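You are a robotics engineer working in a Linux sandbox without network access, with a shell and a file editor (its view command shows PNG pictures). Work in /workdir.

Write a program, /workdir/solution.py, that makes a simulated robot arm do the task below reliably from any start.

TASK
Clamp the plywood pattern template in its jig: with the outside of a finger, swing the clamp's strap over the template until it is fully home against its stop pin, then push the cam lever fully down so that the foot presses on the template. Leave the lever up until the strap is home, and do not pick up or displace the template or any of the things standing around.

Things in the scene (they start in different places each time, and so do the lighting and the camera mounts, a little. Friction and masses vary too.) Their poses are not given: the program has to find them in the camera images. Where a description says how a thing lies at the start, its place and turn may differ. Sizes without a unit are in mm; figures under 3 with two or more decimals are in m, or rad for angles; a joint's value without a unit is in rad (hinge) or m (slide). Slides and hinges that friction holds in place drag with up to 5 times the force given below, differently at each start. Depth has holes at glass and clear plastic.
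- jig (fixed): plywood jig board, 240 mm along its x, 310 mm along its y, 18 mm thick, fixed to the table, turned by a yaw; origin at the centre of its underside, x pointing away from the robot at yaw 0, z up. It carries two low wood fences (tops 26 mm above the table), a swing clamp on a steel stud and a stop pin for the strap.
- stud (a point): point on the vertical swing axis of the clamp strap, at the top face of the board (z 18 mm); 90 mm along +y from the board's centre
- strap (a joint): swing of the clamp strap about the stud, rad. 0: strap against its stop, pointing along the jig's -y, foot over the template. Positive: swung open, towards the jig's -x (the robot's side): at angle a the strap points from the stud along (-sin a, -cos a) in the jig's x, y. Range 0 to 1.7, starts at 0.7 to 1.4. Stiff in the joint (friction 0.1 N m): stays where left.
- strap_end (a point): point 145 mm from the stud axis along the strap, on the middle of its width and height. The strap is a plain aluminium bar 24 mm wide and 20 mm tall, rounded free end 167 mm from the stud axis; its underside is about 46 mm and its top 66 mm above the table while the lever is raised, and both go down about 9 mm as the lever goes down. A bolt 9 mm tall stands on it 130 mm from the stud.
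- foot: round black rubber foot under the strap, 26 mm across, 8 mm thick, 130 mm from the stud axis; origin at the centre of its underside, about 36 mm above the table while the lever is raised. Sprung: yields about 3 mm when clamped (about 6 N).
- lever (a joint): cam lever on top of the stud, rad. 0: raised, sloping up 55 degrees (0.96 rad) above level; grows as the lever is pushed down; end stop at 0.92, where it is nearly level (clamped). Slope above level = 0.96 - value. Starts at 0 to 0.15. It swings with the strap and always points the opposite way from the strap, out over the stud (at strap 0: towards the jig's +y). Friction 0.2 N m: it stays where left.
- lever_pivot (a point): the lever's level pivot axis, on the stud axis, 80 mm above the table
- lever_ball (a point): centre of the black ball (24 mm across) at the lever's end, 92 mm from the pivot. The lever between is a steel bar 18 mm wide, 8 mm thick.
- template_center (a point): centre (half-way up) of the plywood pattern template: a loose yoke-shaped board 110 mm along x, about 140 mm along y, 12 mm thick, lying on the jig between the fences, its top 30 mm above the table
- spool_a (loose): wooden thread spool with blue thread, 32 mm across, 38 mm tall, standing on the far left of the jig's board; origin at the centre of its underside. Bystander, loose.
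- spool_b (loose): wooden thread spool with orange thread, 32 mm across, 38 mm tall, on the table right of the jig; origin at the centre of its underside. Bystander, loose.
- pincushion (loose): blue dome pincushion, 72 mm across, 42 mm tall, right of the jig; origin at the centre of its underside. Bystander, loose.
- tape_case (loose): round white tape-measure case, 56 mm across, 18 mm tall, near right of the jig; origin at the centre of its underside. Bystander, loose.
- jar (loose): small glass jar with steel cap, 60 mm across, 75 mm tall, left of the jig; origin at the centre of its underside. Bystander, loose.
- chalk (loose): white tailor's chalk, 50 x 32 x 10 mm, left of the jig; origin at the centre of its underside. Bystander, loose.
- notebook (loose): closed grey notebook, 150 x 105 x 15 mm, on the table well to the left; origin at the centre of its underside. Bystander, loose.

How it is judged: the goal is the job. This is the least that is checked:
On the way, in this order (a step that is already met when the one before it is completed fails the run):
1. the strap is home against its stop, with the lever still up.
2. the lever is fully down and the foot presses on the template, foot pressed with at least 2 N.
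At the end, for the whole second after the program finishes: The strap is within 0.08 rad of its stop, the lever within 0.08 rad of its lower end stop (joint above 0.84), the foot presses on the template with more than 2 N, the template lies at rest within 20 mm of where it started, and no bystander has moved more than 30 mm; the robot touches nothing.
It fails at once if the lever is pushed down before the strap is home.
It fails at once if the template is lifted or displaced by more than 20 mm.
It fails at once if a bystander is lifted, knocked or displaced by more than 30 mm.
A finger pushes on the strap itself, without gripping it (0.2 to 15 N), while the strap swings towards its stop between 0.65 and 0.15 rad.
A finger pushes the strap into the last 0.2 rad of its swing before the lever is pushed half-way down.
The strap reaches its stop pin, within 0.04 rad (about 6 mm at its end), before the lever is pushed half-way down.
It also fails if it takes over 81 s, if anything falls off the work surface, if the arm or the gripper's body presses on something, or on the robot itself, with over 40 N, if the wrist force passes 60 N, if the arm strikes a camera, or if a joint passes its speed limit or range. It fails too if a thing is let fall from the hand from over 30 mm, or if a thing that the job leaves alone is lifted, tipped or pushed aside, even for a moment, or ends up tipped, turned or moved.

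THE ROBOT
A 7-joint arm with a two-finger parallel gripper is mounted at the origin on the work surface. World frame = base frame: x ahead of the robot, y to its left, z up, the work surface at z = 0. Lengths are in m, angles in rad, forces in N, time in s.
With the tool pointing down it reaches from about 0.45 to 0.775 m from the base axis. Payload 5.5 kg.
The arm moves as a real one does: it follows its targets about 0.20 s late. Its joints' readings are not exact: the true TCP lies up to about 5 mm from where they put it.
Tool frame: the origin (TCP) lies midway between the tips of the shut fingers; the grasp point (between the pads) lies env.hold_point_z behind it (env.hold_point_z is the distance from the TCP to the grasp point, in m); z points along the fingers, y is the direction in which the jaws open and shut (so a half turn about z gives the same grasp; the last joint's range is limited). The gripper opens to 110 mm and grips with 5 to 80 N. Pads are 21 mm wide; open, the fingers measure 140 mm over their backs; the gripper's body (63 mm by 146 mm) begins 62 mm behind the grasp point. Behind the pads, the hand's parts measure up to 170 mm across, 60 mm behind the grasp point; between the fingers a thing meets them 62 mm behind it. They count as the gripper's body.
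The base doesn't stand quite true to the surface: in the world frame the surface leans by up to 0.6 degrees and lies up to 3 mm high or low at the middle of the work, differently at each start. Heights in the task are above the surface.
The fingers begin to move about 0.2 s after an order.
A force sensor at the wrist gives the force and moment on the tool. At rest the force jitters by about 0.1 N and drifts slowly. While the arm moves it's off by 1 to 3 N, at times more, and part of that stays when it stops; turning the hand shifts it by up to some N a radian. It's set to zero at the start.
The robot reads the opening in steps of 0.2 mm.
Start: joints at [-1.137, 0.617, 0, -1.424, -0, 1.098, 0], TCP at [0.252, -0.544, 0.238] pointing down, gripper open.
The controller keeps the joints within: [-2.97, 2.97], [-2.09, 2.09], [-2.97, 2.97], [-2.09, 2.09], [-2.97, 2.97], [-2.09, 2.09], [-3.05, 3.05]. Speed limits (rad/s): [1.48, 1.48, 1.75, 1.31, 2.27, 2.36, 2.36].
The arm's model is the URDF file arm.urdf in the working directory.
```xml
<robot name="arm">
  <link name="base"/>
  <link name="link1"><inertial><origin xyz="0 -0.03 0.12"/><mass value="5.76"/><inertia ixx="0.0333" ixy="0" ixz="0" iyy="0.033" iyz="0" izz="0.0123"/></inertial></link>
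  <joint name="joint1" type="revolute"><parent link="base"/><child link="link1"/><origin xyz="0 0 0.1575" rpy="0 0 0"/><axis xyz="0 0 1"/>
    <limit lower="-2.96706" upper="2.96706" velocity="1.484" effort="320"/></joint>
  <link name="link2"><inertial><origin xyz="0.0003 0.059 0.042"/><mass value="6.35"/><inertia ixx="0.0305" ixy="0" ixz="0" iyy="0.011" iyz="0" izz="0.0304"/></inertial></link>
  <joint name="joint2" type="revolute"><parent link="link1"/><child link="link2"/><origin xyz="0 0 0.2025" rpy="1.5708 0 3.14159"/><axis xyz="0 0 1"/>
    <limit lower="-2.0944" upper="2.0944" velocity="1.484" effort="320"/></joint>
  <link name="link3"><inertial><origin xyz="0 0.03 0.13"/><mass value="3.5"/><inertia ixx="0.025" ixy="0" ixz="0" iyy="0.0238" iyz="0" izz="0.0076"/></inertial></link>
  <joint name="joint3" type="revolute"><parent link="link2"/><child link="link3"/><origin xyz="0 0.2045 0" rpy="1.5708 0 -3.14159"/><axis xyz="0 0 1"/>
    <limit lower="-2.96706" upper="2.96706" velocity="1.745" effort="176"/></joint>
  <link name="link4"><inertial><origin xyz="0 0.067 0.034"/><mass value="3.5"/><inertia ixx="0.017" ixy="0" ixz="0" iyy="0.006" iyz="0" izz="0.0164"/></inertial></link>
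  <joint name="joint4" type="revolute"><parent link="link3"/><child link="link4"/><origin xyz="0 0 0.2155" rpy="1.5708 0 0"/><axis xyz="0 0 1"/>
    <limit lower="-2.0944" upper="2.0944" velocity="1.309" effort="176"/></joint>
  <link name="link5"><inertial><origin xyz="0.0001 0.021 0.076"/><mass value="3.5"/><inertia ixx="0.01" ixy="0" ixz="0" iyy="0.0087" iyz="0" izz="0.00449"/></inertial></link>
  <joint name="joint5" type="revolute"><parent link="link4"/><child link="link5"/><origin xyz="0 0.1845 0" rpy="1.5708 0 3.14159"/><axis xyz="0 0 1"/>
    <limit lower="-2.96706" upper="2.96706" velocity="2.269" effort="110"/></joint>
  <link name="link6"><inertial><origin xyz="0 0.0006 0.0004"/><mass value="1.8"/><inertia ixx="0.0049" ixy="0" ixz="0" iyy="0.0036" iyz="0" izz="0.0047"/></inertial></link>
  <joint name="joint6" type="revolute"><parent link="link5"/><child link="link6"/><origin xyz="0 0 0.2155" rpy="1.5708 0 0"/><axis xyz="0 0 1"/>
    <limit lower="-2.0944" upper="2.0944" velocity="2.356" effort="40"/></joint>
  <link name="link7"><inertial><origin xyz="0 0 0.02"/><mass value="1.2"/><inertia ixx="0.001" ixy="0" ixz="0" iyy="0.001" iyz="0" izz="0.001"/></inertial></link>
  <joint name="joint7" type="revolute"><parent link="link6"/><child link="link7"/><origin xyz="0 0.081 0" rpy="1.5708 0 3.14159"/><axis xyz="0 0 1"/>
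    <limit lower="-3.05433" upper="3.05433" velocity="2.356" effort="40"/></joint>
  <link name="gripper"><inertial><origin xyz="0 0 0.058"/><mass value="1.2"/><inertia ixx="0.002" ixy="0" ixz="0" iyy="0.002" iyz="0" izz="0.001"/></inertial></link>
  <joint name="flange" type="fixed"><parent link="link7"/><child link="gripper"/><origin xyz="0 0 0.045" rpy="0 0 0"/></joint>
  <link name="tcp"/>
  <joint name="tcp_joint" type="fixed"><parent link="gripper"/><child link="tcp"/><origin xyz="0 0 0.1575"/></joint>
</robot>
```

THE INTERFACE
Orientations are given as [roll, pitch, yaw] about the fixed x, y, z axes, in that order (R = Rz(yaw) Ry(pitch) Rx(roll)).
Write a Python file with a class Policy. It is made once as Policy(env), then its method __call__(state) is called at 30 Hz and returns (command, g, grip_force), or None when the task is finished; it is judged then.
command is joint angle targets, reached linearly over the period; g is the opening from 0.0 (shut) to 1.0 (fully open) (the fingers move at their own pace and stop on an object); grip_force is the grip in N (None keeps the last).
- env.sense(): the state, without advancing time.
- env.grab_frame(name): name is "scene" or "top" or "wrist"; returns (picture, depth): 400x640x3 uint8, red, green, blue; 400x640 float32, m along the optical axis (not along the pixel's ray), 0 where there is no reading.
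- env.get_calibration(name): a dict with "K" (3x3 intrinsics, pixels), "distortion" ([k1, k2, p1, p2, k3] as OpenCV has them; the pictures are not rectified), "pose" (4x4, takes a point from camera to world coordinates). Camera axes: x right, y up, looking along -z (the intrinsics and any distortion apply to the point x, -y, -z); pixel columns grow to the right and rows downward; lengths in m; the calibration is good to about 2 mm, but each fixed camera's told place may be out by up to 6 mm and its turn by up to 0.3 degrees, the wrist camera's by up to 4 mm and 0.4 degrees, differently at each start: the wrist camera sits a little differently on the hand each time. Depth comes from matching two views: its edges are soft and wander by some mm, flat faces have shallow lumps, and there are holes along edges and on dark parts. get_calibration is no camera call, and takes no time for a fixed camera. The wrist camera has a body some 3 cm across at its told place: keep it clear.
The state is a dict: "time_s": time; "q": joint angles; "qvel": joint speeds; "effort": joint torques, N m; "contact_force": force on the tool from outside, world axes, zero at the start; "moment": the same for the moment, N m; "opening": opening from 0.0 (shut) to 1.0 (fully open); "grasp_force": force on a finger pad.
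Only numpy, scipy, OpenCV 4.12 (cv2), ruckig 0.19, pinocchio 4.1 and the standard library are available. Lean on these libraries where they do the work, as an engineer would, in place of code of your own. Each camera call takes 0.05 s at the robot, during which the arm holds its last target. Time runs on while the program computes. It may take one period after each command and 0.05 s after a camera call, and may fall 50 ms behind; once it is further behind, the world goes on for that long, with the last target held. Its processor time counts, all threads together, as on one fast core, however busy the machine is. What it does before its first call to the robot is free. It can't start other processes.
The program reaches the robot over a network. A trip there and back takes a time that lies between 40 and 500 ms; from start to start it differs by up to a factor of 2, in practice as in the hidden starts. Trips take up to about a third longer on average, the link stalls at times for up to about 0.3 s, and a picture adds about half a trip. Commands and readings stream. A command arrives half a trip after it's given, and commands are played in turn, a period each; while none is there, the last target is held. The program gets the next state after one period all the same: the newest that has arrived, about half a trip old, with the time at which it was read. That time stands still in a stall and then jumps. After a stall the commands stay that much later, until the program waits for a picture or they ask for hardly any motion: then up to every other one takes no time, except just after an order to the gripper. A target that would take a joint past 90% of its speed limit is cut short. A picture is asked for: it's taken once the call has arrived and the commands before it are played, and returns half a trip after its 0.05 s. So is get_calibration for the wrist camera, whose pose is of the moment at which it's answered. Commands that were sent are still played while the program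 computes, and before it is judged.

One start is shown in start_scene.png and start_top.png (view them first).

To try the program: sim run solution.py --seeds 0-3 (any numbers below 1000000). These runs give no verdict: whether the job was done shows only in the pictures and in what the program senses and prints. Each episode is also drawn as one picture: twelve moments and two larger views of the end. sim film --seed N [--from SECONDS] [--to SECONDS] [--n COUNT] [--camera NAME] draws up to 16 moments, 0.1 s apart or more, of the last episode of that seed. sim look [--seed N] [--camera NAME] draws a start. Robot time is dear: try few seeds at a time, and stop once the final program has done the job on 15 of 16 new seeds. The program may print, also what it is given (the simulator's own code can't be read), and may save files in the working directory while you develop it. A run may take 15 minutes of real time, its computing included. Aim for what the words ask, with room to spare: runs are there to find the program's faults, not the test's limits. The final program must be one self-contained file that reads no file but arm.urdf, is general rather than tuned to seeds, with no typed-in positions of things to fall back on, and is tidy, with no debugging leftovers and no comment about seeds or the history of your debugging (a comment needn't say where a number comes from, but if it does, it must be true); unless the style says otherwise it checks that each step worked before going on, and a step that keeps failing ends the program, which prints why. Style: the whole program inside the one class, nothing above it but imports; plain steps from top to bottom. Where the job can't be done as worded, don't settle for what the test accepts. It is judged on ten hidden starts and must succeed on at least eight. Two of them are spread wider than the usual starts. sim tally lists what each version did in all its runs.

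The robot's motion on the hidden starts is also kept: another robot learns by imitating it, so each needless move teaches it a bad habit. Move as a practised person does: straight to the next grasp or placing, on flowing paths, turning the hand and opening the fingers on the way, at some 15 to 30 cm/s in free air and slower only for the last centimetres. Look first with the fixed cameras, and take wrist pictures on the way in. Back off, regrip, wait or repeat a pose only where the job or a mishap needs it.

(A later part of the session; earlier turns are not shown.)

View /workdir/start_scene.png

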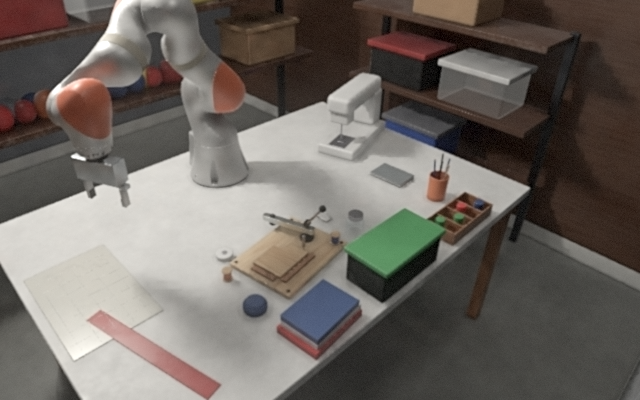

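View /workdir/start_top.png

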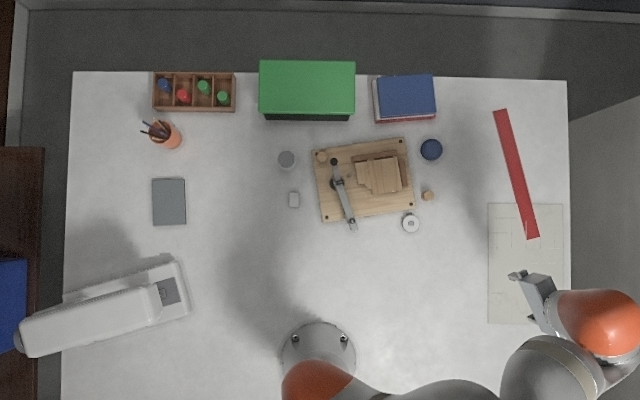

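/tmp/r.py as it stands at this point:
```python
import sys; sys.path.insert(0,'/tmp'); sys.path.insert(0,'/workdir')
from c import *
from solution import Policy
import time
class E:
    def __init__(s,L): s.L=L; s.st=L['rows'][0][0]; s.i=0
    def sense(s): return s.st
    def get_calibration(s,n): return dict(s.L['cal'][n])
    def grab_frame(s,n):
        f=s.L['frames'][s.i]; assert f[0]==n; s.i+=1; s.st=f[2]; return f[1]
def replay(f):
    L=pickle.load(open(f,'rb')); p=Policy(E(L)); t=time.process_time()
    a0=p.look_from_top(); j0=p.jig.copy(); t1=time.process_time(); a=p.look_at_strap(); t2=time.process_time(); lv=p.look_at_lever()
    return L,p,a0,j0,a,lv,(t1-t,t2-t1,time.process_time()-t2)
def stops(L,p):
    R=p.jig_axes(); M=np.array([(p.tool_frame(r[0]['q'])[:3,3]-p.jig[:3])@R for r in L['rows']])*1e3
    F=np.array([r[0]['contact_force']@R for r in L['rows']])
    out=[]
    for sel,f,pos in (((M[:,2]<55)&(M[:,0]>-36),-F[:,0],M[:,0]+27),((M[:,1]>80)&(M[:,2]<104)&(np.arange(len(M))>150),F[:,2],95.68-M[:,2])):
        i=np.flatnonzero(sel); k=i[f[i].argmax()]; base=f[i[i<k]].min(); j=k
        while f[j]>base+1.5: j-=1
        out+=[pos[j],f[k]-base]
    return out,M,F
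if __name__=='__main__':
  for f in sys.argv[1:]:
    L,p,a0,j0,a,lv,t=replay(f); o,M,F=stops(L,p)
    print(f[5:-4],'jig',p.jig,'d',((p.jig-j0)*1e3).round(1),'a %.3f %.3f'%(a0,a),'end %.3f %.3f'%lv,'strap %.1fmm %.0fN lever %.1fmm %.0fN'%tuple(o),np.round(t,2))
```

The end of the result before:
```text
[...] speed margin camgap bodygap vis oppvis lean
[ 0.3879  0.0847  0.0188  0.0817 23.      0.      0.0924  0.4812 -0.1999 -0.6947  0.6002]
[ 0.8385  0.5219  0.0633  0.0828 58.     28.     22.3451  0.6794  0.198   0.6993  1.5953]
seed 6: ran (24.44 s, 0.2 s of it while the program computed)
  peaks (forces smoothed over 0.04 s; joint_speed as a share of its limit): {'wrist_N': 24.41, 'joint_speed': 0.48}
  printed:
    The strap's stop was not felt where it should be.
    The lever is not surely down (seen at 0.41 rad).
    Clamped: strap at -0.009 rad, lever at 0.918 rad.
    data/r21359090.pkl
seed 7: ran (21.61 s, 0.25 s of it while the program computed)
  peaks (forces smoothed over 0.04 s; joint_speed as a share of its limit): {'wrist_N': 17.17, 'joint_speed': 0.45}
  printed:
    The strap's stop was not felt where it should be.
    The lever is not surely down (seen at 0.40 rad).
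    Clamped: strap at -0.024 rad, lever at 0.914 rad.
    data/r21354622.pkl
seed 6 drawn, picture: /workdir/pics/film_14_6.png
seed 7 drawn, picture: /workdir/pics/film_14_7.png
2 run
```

```bash
cd /workdir; cat solution.py; awk 'length>110' solution.py; python3 /tmp/r.py 2>/dev/null; sim film --seed 5 --from 5 --to 14.5 --n 16 --camera wrist
```

```text
import cv2
import numpy as np
import pinocchio as pin
from ruckig import InputParameter, Ruckig, Trajectory
from scipy.interpolate import BPoly, make_interp_spline
from scipy.ndimage import gaussian_filter1d, map_coordinates
from scipy.optimize import least_squares


class Policy:
    """Swings the clamp's strap home with the back of a finger, then presses the cam lever down.

    A hand pose is (x, y, z, heading) of the TCP with the fingers pointing down; the heading is
    the direction from the fingers to the wrist camera. The jig's pose is (x, y, z, yaw) of the
    point of the table under the stud. Units are m, rad, N and s.
    """

    PERIOD = 1 / 30

    # The jig and its clamp; heights are above the table.
    BOARD_HALF = np.array([0.120, 0.155])
    BOARD_TOP = 0.018
    STUD_OFFSET = 0.090
    STRAP_HALF_WIDTH = 0.012
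    STRAP_TOP = 0.066
    PIVOT_HEIGHT = 0.080
    LEVER_LENGTH = 0.092
    LEVER_SLOPE = 0.96
    LEVER_STOP = 0.92
    BALL_RADIUS = 0.012

    # The hand.
    FINGER_THICKNESS = 0.015
    FINGER_HALF_WIDTH = 0.010
    TIP_UNSEEN = 0.003  # the end of the fingertips that the depth picture leaves out
    WRIST_TO_TCP = 0.2835
    UPRIGHT_REACH = (0.44, 0.76)
    GRIP_FORCE = 40.0

    # The motion.
    VIEW_RADIUS = 0.085
    VIEW_HEIGHT = 0.21
    PUSH_RADIUS = 0.115
    PUSH_HEIGHT = 0.047
    FREE_SPEED = 0.28
    PUSH_SPEED = 0.11
    PRESS_SPEED = 0.065
    TOUCH_SPEED = 0.045
    CREEP_SPEED = 0.004

    # The checks.
    FEEL_RANGE = np.array([0.002, -0.012])  # how far short of a stop the creep begins and ends
    STOP_FORCE = 4.0
    BLOCKED_FORCE = 38.0
    CLAMP_TOLERANCE = 0.06
    SETTLE_TIMEOUT = 3.0
    TRIES = 3

    class Failure(Exception):
        """A step did not work; the message says why."""

    def __init__(self, env):
        self.model = pin.buildModelFromUrdf("arm.urdf")
        self.data = self.model.createData()
        self.tcp = self.model.getFrameId("tcp")
        self.env = env
        self.state = env.sense()
        self.command = np.array(self.state["q"])
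        self.pose = self.measured_pose()
        self.wrist = env.get_calibration("wrist")
        # The wrist camera's pose is kept in the tool frame.
        self.wrist["pose"] = np.linalg.inv(self.tool_frame(self.command)) @ self.wrist["pose"]
        self.jig = None
        self.steps = self.run()

    def __call__(self, state):
        self.state = state
        try:
            self.command = next(self.steps)
        except StopIteration:
            return None
        except self.Failure as failure:
            print(f"Stopped: {failure}")
            return None
        return self.command, 0.0, self.GRIP_FORCE

    # ---------------------------------------------------------------- the job

    def run(self):
        # 1. Find the jig and the strap from above.
        strap = self.look_from_top()

        # 2. Take a close look on the way in and swing the strap until its stop is felt.
        view = self.at_strap(strap, self.VIEW_RADIUS, 0.0, self.VIEW_HEIGHT)
        for _ in range(self.TRIES):
            yield from self.go_to_rest(view)
            strap = self.look_at_strap()
            if (yield from self.swing_strap(strap)):
                break
            print("The strap's stop was not felt where it should be.")
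            view = np.r_[self.pose[:2], self.VIEW_HEIGHT, self.pose[3]]
        else:
            raise self.Failure("the strap does not go home, so the lever was left up")

        # 3. Press the lever until its stop is felt, lift the hand off and check the clamp.
        clear = self.pushing(0.10)
        way_in = [clear, clear + [0, 0, 0.13, 0]]
        lever = 0.0
        for _ in range(self.TRIES):
            felt = yield from self.press_lever(lever, way_in)
            yield from self.go_to_rest(self.pose + [0, 0, 0.085, 0])
            strap, lever = self.look_at_lever()
            if abs(strap) > self.CLAMP_TOLERANCE:
                raise self.Failure(f"the strap is {strap:.2f} rad off its stop after pressing the lever")
            if felt and lever > self.LEVER_STOP - self.CLAMP_TOLERANCE:
                print(f"Clamped: strap at {strap:.3f} rad, lever at {lever:.3f} rad.")
                return
            print(f"The lever is not surely down (seen at {lever:.2f} rad).")
            way_in = []
        raise self.Failure("the lever does not go fully down")

    def swing_strap(self, strap):
        """Comes down beside the strap and sweeps it home; True if it met its stop."""
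        near, past = self.FEEL_RANGE / self.PUSH_RADIUS
        touch = max(strap, near + 0.05)
        beside = self.pushing(touch + 0.17)
        descent = self.curve(self.pose, beside + [0, 0, 0.10, 0], beside + [0, 0, 0.02, 0],
                             beside, self.pushing(touch + 0.05))
        arrived = yield from self.follow([
            (descent, self.FREE_SPEED, self.TOUCH_SPEED),
            (self.arc(self.pushing, touch + 0.05, touch - 0.02), self.TOUCH_SPEED, self.TOUCH_SPEED),
            (self.arc(self.pushing, touch - 0.02, near), self.PUSH_SPEED, self.CREEP_SPEED)])
        return arrived and (yield from self.feel_for_stop(self.pushing(past)))

    def press_lever(self, lever, way_in):
        """Goes over to the ball by way of `way_in` and rides it down; True if it met its stop."""
        near, past = self.LEVER_STOP - self.FEEL_RANGE / self.LEVER_LENGTH
        first = min(lever, near) - 0.10
        start = self.pressing(first)
        lead_in = start + 5 * (start - self.pressing(first + 0.1))
        arrived = yield from self.follow([
            (self.curve(self.pose, *way_in, lead_in, start), self.FREE_SPEED, self.PRESS_SPEED),
            (self.arc(self.pressing, first, near), self.PRESS_SPEED, self.CREEP_SPEED)])
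        return arrived and (yield from self.feel_for_stop(self.pressing(past)))

    # ---------------------------------------------------------------- hand poses at the clamp

    def jig_axes(self):
        return pin.rpy.rpyToMatrix(0.0, 0.0, self.jig[3])

    def at_strap(self, angle, radius, aside, height):
        """Hand pose `radius` along the strap at `angle` and `aside` towards its open side."""
        turn = self.jig[3] - angle
        place = pin.rpy.rpyToMatrix(0.0, 0.0, turn) @ [-aside, -radius, height]
        return np.r_[self.jig[:3] + place, turn + np.pi / 2]

    def pushing(self, angle):
        """Hand pose with the back of a finger flat on the side of the strap at `angle`."""
        aside = self.STRAP_HALF_WIDTH + self.FINGER_THICKNESS
        return self.at_strap(angle, self.PUSH_RADIUS, aside, self.PUSH_HEIGHT)

    def pressing(self, lever):
        """Hand pose with the fingertips on the ball of the lever at joint value `lever`."""
        slope = self.LEVER_SLOPE - lever
        # The fingertips roll with the ball, as rubbing on it could jam the steep lever,
        # and drift a little sideways, which holds the strap against its stop.
        roll = self.BALL_RADIUS * (lever - self.LEVER_STOP / 2)
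        drift = 0.002 * lever
        height = self.PIVOT_HEIGHT + self.LEVER_LENGTH * np.sin(slope) + self.BALL_RADIUS
        return self.at_strap(0.0, -self.LEVER_LENGTH * np.cos(slope) - roll, drift, height)

    # ---------------------------------------------------------------- seeing

    def look_from_top(self):
        """Finds the jig pose in the top picture and returns the strap's angle."""
        camera = self.env.get_calibration("top")
        picture, depth = self.env.grab_frame("top")
        points = self.point_cloud(depth, camera)
        x, y, z = np.moveaxis(points, -1, 0)
        on_table = (x > 0.25) & (x < 0.8) & (abs(y) < 0.5) & (abs(z) < 0.025)
        points[..., 2] -= self.fit_plane(points[on_table])(x, y)
        wood = self.wood_map(picture, points)
        self.jig = self.search_board(wood * (points[..., 2] > 0.006) * (points[..., 2] < 0.04), camera)
        self.fit_board(wood, camera)
        return self.fit_strap(points)

    def look_at_strap(self):
        """Refines the jig pose from a wrist picture and returns the strap's angle."""
        picture, points, camera = self.wrist_view()
        local = (points - self.jig[:3]) @ self.jig_axes() + [0, self.STUD_OFFSET, 0]
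        on_board = (abs(local[..., :2]) < self.BOARD_HALF).all(-1)
        level = points - on_board[..., None] * [0, 0, self.BOARD_TOP]
        table = self.fit_plane(level[abs(level[..., 2]) < 0.02])
        self.jig[2] = table(*self.jig[:2])
        points[..., 2] -= table(points[..., 0], points[..., 1])
        self.fit_board(self.wood_map(picture, points), camera)
        return self.fit_strap(points)

    def look_at_lever(self):
        """The joint values of the strap and the lever, from the ball in a wrist picture."""
        points = self.wrist_view()[1].reshape(-1, 3)
        points = (points - self.jig[:3]) @ self.jig_axes() - [0, 0, self.PIVOT_HEIGHT]
        shell = abs(np.linalg.norm(points, axis=1) - self.LEVER_LENGTH) < 0.8 * self.BALL_RADIUS
        ball = points[shell & (points[:, 2] > 0.004) & (abs(points[:, 0]) < 0.6 * points[:, 1])]
        if len(ball) < 50:
            raise self.Failure("the lever's ball is not in view")
        guess = np.median(ball, axis=0) - [0, 0, 0.8 * self.BALL_RADIUS]
        x, y, z = least_squares(lambda centre: np.linalg.norm(ball - centre, axis=1) - self.BALL_RADIUS,
                                guess, loss="soft_l1", f_scale=0.001).x
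        return np.arctan2(x, y), self.LEVER_SLOPE - np.arctan2(z, np.hypot(x, y))

    def wrist_view(self):
        """A wrist picture, its world points and its camera, placed by the shut fingers it shows."""
        picture, depth = self.env.grab_frame("wrist")
        tool = self.tool_frame(self.env.sense()["q"])
        points = self.point_cloud(depth, self.wrist)
        x, y, z = np.moveaxis(points, -1, 0)
        fingers = points[(abs(x + self.FINGER_HALF_WIDTH) < 0.008) & (abs(y) < 0.025) & (abs(z + 0.01) < 0.02)]
        if len(fingers) < 500:
            raise self.Failure("the shut fingers are not in the wrist picture")
        # Where the fingers appear, against where they are, is the error of the camera's told place.
        face, eye = np.median(fingers[:, 0]), self.wrist["pose"][:3, 3]
        outline = eye + (fingers - eye) * (face - eye[0]) / (fingers[:, :1] - eye[0])
        error = [face + self.FINGER_HALF_WIDTH, np.percentile(outline[:, 1], [5, 95]).mean(),
                 np.percentile(outline[:, 2], 98) + self.TIP_UNSEEN]
        tool[:3, 3] -= tool[:3, :3] @ error
        return picture, points @ tool[:3, :3].T + tool[:3, 3], dict(self.wrist, pose=tool @ self.wrist["pose"])

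    @staticmethod
    def point_cloud(depth, camera):
        """The point seen by each pixel, in the frame of the camera's pose; NaN where there is no depth."""
        rows, columns = depth.shape
        normal = np.stack(cv2.initInverseRectificationMap(
            camera["K"], camera["distortion"], None, np.eye(3), (columns, rows), cv2.CV_32FC1), -1)
        rays = np.dstack([normal, np.ones_like(depth)]) * [1, -1, -1]
        points = rays * np.where(depth > 0, depth, np.nan)[..., None]
        return points @ camera["pose"][:3, :3].T + camera["pose"][:3, 3]

    @staticmethod
    def sample(image, points, camera):
        """The image's values at world points, NaN outside the picture."""
        local = (points.reshape(-1, 3) - camera["pose"][:3, 3]) @ camera["pose"][:3, :3] * [1, -1, -1]
        pixels = cv2.projectPoints(local, np.zeros(3), np.zeros(3), camera["K"], camera["distortion"])[0]
        values = map_coordinates(image, pixels[:, 0, ::-1].T, order=1, cval=np.nan)
        return values.reshape(points.shape[:-1])

    def fit_plane(self, points):
        """The height z(x, y) of the plane on which most of the points lie."""
        if len(points) < 2000:
            raise self.Failure("the table is not in view")
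        x, y, z = points[::len(points) // 2000].T
        a, b, c = least_squares(lambda p: p[0] * x + p[1] * y + p[2] - z, [0, 0, np.median(z)],
                                loss="cauchy", f_scale=0.002).x
        return lambda x, y: a * x + b * y + c

    @staticmethod
    def wood_map(picture, points):
        """0 for pixels as grey as the table, rising to 1 for pixels as warm in colour as plywood."""
        red, green, blue = np.moveaxis(cv2.blur(picture.astype(np.float32), (3, 3)), -1, 0)
        warmth = (red - blue) / (red + green + blue + 30)
        table = np.median(warmth[abs(points[..., 2]) < 0.004])
        return np.clip((warmth - table - 0.015) / 0.06, 0, 1)

    def search_board(self, raised_wood, camera):
        """The jig pose whose outline best encloses the raised wood, to about a centimetre."""
        cell = 0.006
        x, y = np.mgrid[0.2:1.0:cell, -0.55:0.55:cell]
        grid = np.dstack([x, y, np.full_like(x, self.BOARD_TOP)])
        plan = np.nan_to_num(self.sample(raised_wood, grid, camera)).astype(np.float32)
        offsets = np.dstack(np.mgrid[-37:38, -37:38]) * cell
        fits = []
        for yaw in np.arange(-1.3, 1.31, 0.05):
            axes = pin.rpy.rpyToMatrix(0.0, 0.0, yaw)[:2, :2]
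            outside = (abs(offsets @ axes) - self.BOARD_HALF).max(-1)
            inside, rim = outside < 0, (outside >= 0) & (outside < 0.02)
            score = cv2.filter2D(plan, -1, (inside.astype(np.float32) - rim) / inside.sum())
            best = np.unravel_index(score.argmax(), score.shape)
            fits.append((score[best], *(grid[best][:2] + axes[:, 1] * self.STUD_OFFSET), 0.0, yaw))
        score, *jig = max(fits)
        if score < 0.4:
            raise self.Failure("no jig board in the top picture")
        return np.array(jig)

    def fit_board(self, wood, camera):
        """Refines the jig pose by fitting the board's outline to the edge of the wood."""
        normals = np.repeat([[1, 0], [0, 1], [-1, 0], [0, -1]], 40, axis=0)
        along = np.tile(np.linspace(-0.92, 0.92, 40), 4)[:, None]
        outline = (normals + along * normals[:, ::-1]) * self.BOARD_HALF - [0, self.STUD_OFFSET]
        for reach in (0.025, 0.010):
            steps = np.linspace(-reach, reach, 51)
            across = outline[:, None] + steps[:, None] * normals[:, None]
            across = np.dstack([across, np.full(across.shape[:2], self.BOARD_TOP)])
            profiles = self.sample(wood, self.jig[:3] + across @ self.jig_axes().T, camera)
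            seen = (profiles[:, :5].mean(1) > 0.6) & (profiles[:, -5:].mean(1) < 0.4)
            if min((seen & (normals[:, axis] != 0)).sum() for axis in (0, 1)) < 6:
                raise self.Failure("too little of the board's outline is in view")
            edge = steps[gaussian_filter1d(profiles[seen], 3, order=1).argmin(1)]
            (nx, ny), (px, py) = normals[seen].T, outline[seen].T
            # The fourth unknown is an offset common to all edges, held near zero unless they show it.
            effect = np.c_[nx, ny, px * ny - py * nx, np.ones(len(edge))]
            dx, dy, turn, _ = least_squares(lambda p: np.r_[effect @ p - edge, p[3]], np.zeros(4),
                                            loss="soft_l1", f_scale=0.001).x
            self.jig += np.r_[self.jig_axes() @ [dx, dy, 0], turn]

    def fit_strap(self, points):
        """The strap's angle, from the points at the height of its top."""
        top = points[abs(points[..., 2] - self.STRAP_TOP) < 0.014]
        x, y, _ = ((top - self.jig[:3]) @ self.jig_axes()).T
        radius, angle = np.hypot(x, y), np.arctan2(-x, -y)
        bar = (radius > 0.07) & (radius < 0.16) & (angle > -0.25) & (angle < 1.9)
        if bar.sum() < 30:
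            raise self.Failure("the strap is not in view")
        bar &= abs(angle - np.median(angle[bar])) * radius < 2 * self.STRAP_HALF_WIDTH
        return angle[bar].mean()

    # ---------------------------------------------------------------- moving

    def tool_frame(self, q):
        pin.framesForwardKinematics(self.model, self.data, np.asarray(q))
        return self.data.oMf[self.tcp].homogeneous

    def measured_pose(self):
        tool = self.tool_frame(self.state["q"])
        return np.r_[tool[:3, 3], np.arctan2(-tool[1, 0], -tool[0, 0])]

    def joints_for(self, pose):
        """Inverse kinematics with joint 3 held; the hand leans where it cannot reach upright."""
        reach = np.hypot(*pose[:2])
        near, far = self.UPRIGHT_REACH
        beyond = 0.01 * (np.logaddexp(0, (near - reach) / 0.01) - np.logaddexp(0, (reach - far) / 0.01))
        lean = pin.exp3(np.array([-pose[1], pose[0], 0]) / reach * np.arcsin(beyond / self.WRIST_TO_TCP))
        goal = pin.SE3(lean @ pin.rpy.rpyToMatrix(0.0, np.pi, pose[3]), pose[:3])
        q, free = self.command.copy(), [0, 1, 3, 4, 5, 6]
        for _ in range(20):
            error = pin.log6(pin.SE3(self.tool_frame(q)).actInv(goal)).vector
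            if np.linalg.norm(error) < 1e-6 and (abs(q) < self.model.upperPositionLimit - 0.01).all():
                return q
            jacobian = pin.computeFrameJacobian(self.model, self.data, q, self.tcp)
            q[free] += np.linalg.solve(jacobian[:, free], error)
        raise self.Failure(f"the hand cannot reach {pose[:3].round(3)}")

    @staticmethod
    def curve(*controls):
        """Poses along the Bezier curve with these control poses."""
        return BPoly(np.array(controls)[:, None], [0, 1])(np.linspace(0, 1, 80))

    @staticmethod
    def arc(pose_at, first, last):
        return np.array([pose_at(value) for value in np.linspace(first, last, 40)])

    def follow(self, legs, guarded=True):
        """Moves along legs of (poses, top speed, speed at the end); False if the hand is blocked."""
        speed, time = 0.0, self.PERIOD
        for poses, top_speed, end_speed in legs:
            distance = np.r_[0, np.linalg.norm(np.diff(poses[:, :3], axis=0), axis=1).cumsum()]
            path = make_interp_spline(distance, poses, k=1)
            limits, timing = InputParameter(1), Trajectory(1)
            limits.current_position, limits.current_velocity = [0.0], [speed]
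            limits.target_position, limits.target_velocity = [distance[-1]], [end_speed]
            limits.max_velocity, limits.max_acceleration, limits.max_jerk = [top_speed], [0.7], [4.0]
            Ruckig(1).calculate(limits, timing)
            while time < timing.duration:
                if guarded and self.blocked():
                    return False
                yield self.step_to(path(timing.at_time(time)[0][0]))
                time += self.PERIOD
            speed, time = end_speed, time - timing.duration
        return True

    def go_to_rest(self, pose):
        """Moves straight to a pose in free air and lets the lagging arm settle for a picture."""
        yield from self.follow([(self.curve(self.pose, pose), self.FREE_SPEED, 0.0)], guarded=False)
        for _ in range(round(self.SETTLE_TIMEOUT / self.PERIOD)):
            yield self.step_to(pose)
            if np.linalg.norm((self.measured_pose() - pose)[:3]) < 0.005:
                return
        raise self.Failure("the arm does not come to its target")

    def feel_for_stop(self, goal):
        """Creeps towards `goal`; True as soon as the resistance jumps above the joint's drag."""
        start = self.pose
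        length = np.linalg.norm((goal - start)[:3])
        direction = (goal - start) / length
        travelled, drag, last_reading = 0.0, np.inf, None
        while travelled < length and not self.blocked():
            resistance = -self.state["contact_force"] @ direction[:3]
            # The readings lag, and the force is only trustworthy once they show the arm slowed down.
            if (self.measured_pose() - start)[:3] @ direction[:3] > -0.004:
                drag = min(drag, resistance)
            if resistance > drag + self.STOP_FORCE:
                return True
            # While the link stalls there is no fresh force reading, so the hand waits.
            if self.state["time_s"] != last_reading:
                travelled += self.CREEP_SPEED * self.PERIOD
            last_reading = self.state["time_s"]
            yield self.step_to(start + travelled * direction)
        return False

    def blocked(self):
        return np.linalg.norm(self.state["contact_force"]) > self.BLOCKED_FORCE

    def step_to(self, pose):
        self.pose = pose
        return self.joints_for(pose)
        fingers = points[(abs(x + self.FINGER_HALF_WIDTH) < 0.008) & (abs(y) < 0.025) & (abs(z + 0.01) < 0.02)]
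        return picture, points @ tool[:3, :3].T + tool[:3, 3], dict(self.wrist, pose=tool @ self.wrist["pose"])
picture: /workdir/pics/part_0_5.png
```

View /workdir/pics/part_0_5.png

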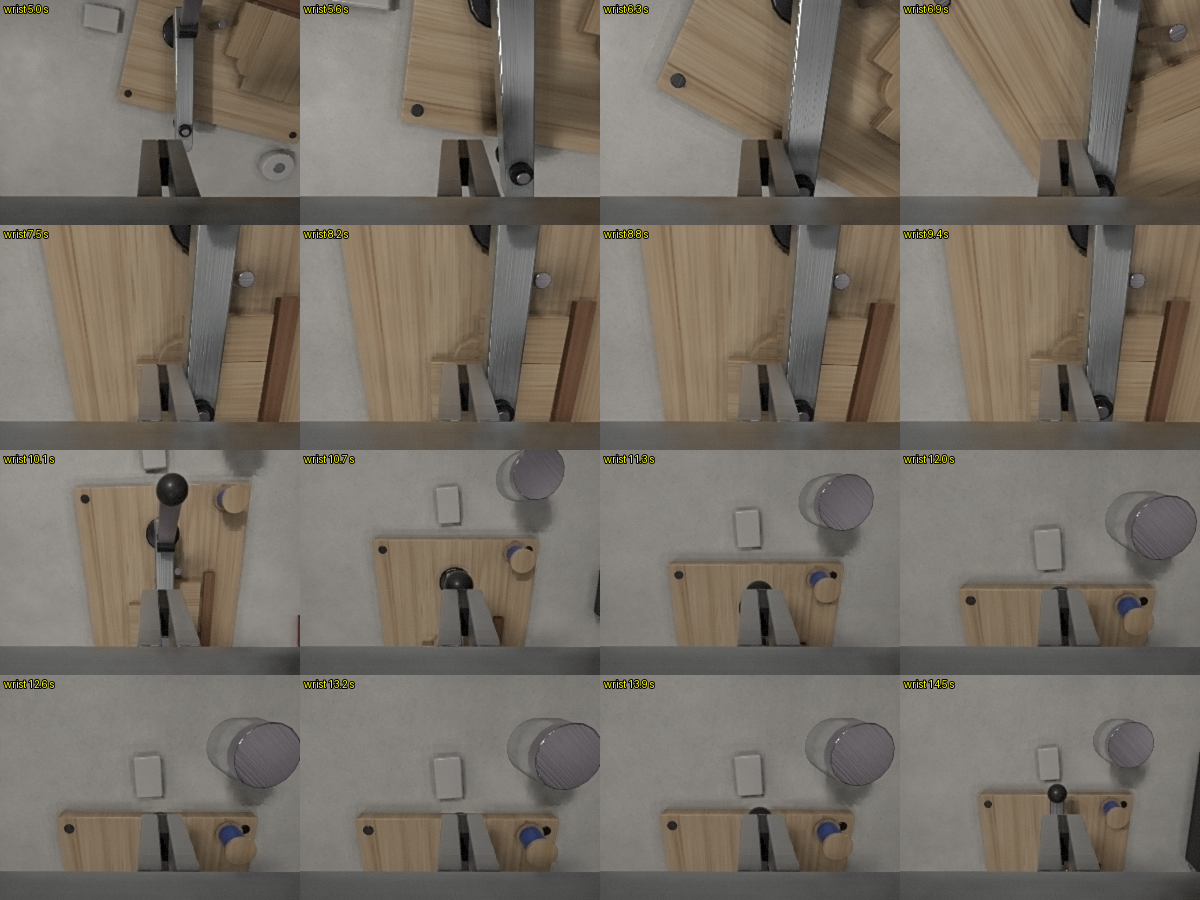

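```bash
cd /workdir; cat > /tmp/e.py <<'E'
s=open('solution.py').read()
def rep(a,b):
    global s
    assert s.count(a)==1,a
    s=s.replace(a,b)
rep('''        fingers = points[(abs(x + self.FINGER_HALF_WIDTH) < 0.008) & (abs(y) < 0.025) & (abs(z + 0.01) < 0.02)]
''','''        near_tips = (abs(x + self.FINGER_HALF_WIDTH) < 0.008) & (abs(y) < 0.025) & (abs(z + 0.01) < 0.02)
        fingers = points[near_tips]
''')
rep('''        return picture, points @ tool[:3, :3].T + tool[:3, 3], dict(self.wrist, pose=tool @ self.wrist["pose"])
''','''        camera = dict(self.wrist, pose=tool @ self.wrist["pose"])
        return picture, points @ tool[:3, :3].T + tool[:3, 3], camera
''')
open('solution.py','w').write(s)
import pickle,glob
for f in sorted(glob.glob('data/r*'))[:3]:
    R=pickle.load(open(f,'rb'))['rows']; print([i for i,r in enumerate(R) if r[0]['opening']<.003][0])
E
python3 /tmp/e.py; sim run solution.py --seeds 100-107
```

```text
seed 100: ran (15.57 s, 0.11 s of it while the program computed)
  peaks (forces smoothed over 0.04 s; joint_speed as a share of its limit): {'wrist_N': 20.79, 'joint_speed': 0.43}
  printed:
    Clamped: strap at -0.015 rad, lever at 0.921 rad.
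seed 101: ran (15.45 s, 0.11 s of it while the program computed)
  peaks (forces smoothed over 0.04 s; joint_speed as a share of its limit): {'wrist_N': 24.73, 'joint_speed': 0.47}
  printed:
    Clamped: strap at -0.022 rad, lever at 0.929 rad.
seed 102: ran (16.77 s, 0.11 s of it while the program computed)
  peaks (forces smoothed over 0.04 s; joint_speed as a share of its limit): {'wrist_N': 24.33, 'joint_speed': 0.49}
  printed:
    Clamped: strap at -0.000 rad, lever at 0.922 rad.
seed 103: ran (15.72 s, 0.11 s of it while the program computed)
  peaks (forces smoothed over 0.04 s; joint_speed as a share of its limit): {'wrist_N': 31.83, 'joint_speed': 0.45}
  printed:
    Clamped: strap at -0.030 rad, lever at 0.930 rad.
seed 104: ran (14.88 s, 0.14 s of it while the program computed)
  peaks (forces smoothed over 0.04 s; joint_speed as a share of its limit): {'wrist_N': 19.27, 'joint_speed': 0.43}
  printed:
    Clamped: strap at -0.016 rad, lever at 0.922 rad.
seed 105: ran (17.33 s, 0.11 s of it while the program computed)
  peaks (forces smoothed over 0.04 s; joint_speed as a share of its limit): {'wrist_N': 28.99, 'joint_speed': 0.46}
  printed:
    Clamped: strap at -0.003 rad, lever at 0.925 rad.
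seed 106: ran (16.01 s, 0.12 s of it while the program computed)
  peaks (forces smoothed over 0.04 s; joint_speed as a share of its limit): {'wrist_N': 18.21, 'joint_speed': 0.47}
  printed:
    Clamped: strap at -0.027 rad, lever at 0.911 rad.
seed 107: ran (15.57 s, 0.05 s of it while the program computed)
  peaks (forces smoothed over 0.04 s; joint_speed as a share of its limit): {'wrist_N': 20.44, 'joint_speed': 0.47}
  printed:
    Clamped: strap at -0.022 rad, lever at 0.930 rad.
seed 100 drawn, picture: /workdir/pics/film_22_100.png
seed 101 drawn, picture: /workdir/pics/film_22_101.png
seed 102 drawn, picture: /workdir/pics/film_22_102.png
seed 103 drawn, picture: /workdir/pics/film_22_103.png
seed 104 drawn, picture: /workdir/pics/film_22_104.png
seed 105 drawn, picture: /workdir/pics/film_22_105.png
seed 106 drawn, picture: /workdir/pics/film_22_106.png
seed 107 drawn, picture: /workdir/pics/film_22_107.png
8 run
Traceback (most recent call last):
  File "/tmp/e.py", line 17, in <module>
    R=pickle.load(open(f,'rb'))['rows']; print([i for i,r in enumerate(R) if r[0]['opening']<.003][0])
                                               ~~~~~~~~~~~~~~~~~~~~~~~~~~~~~~~~~~~~~~~~~~~~~~~~~~~^^^
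IndexError: list index out of range
```

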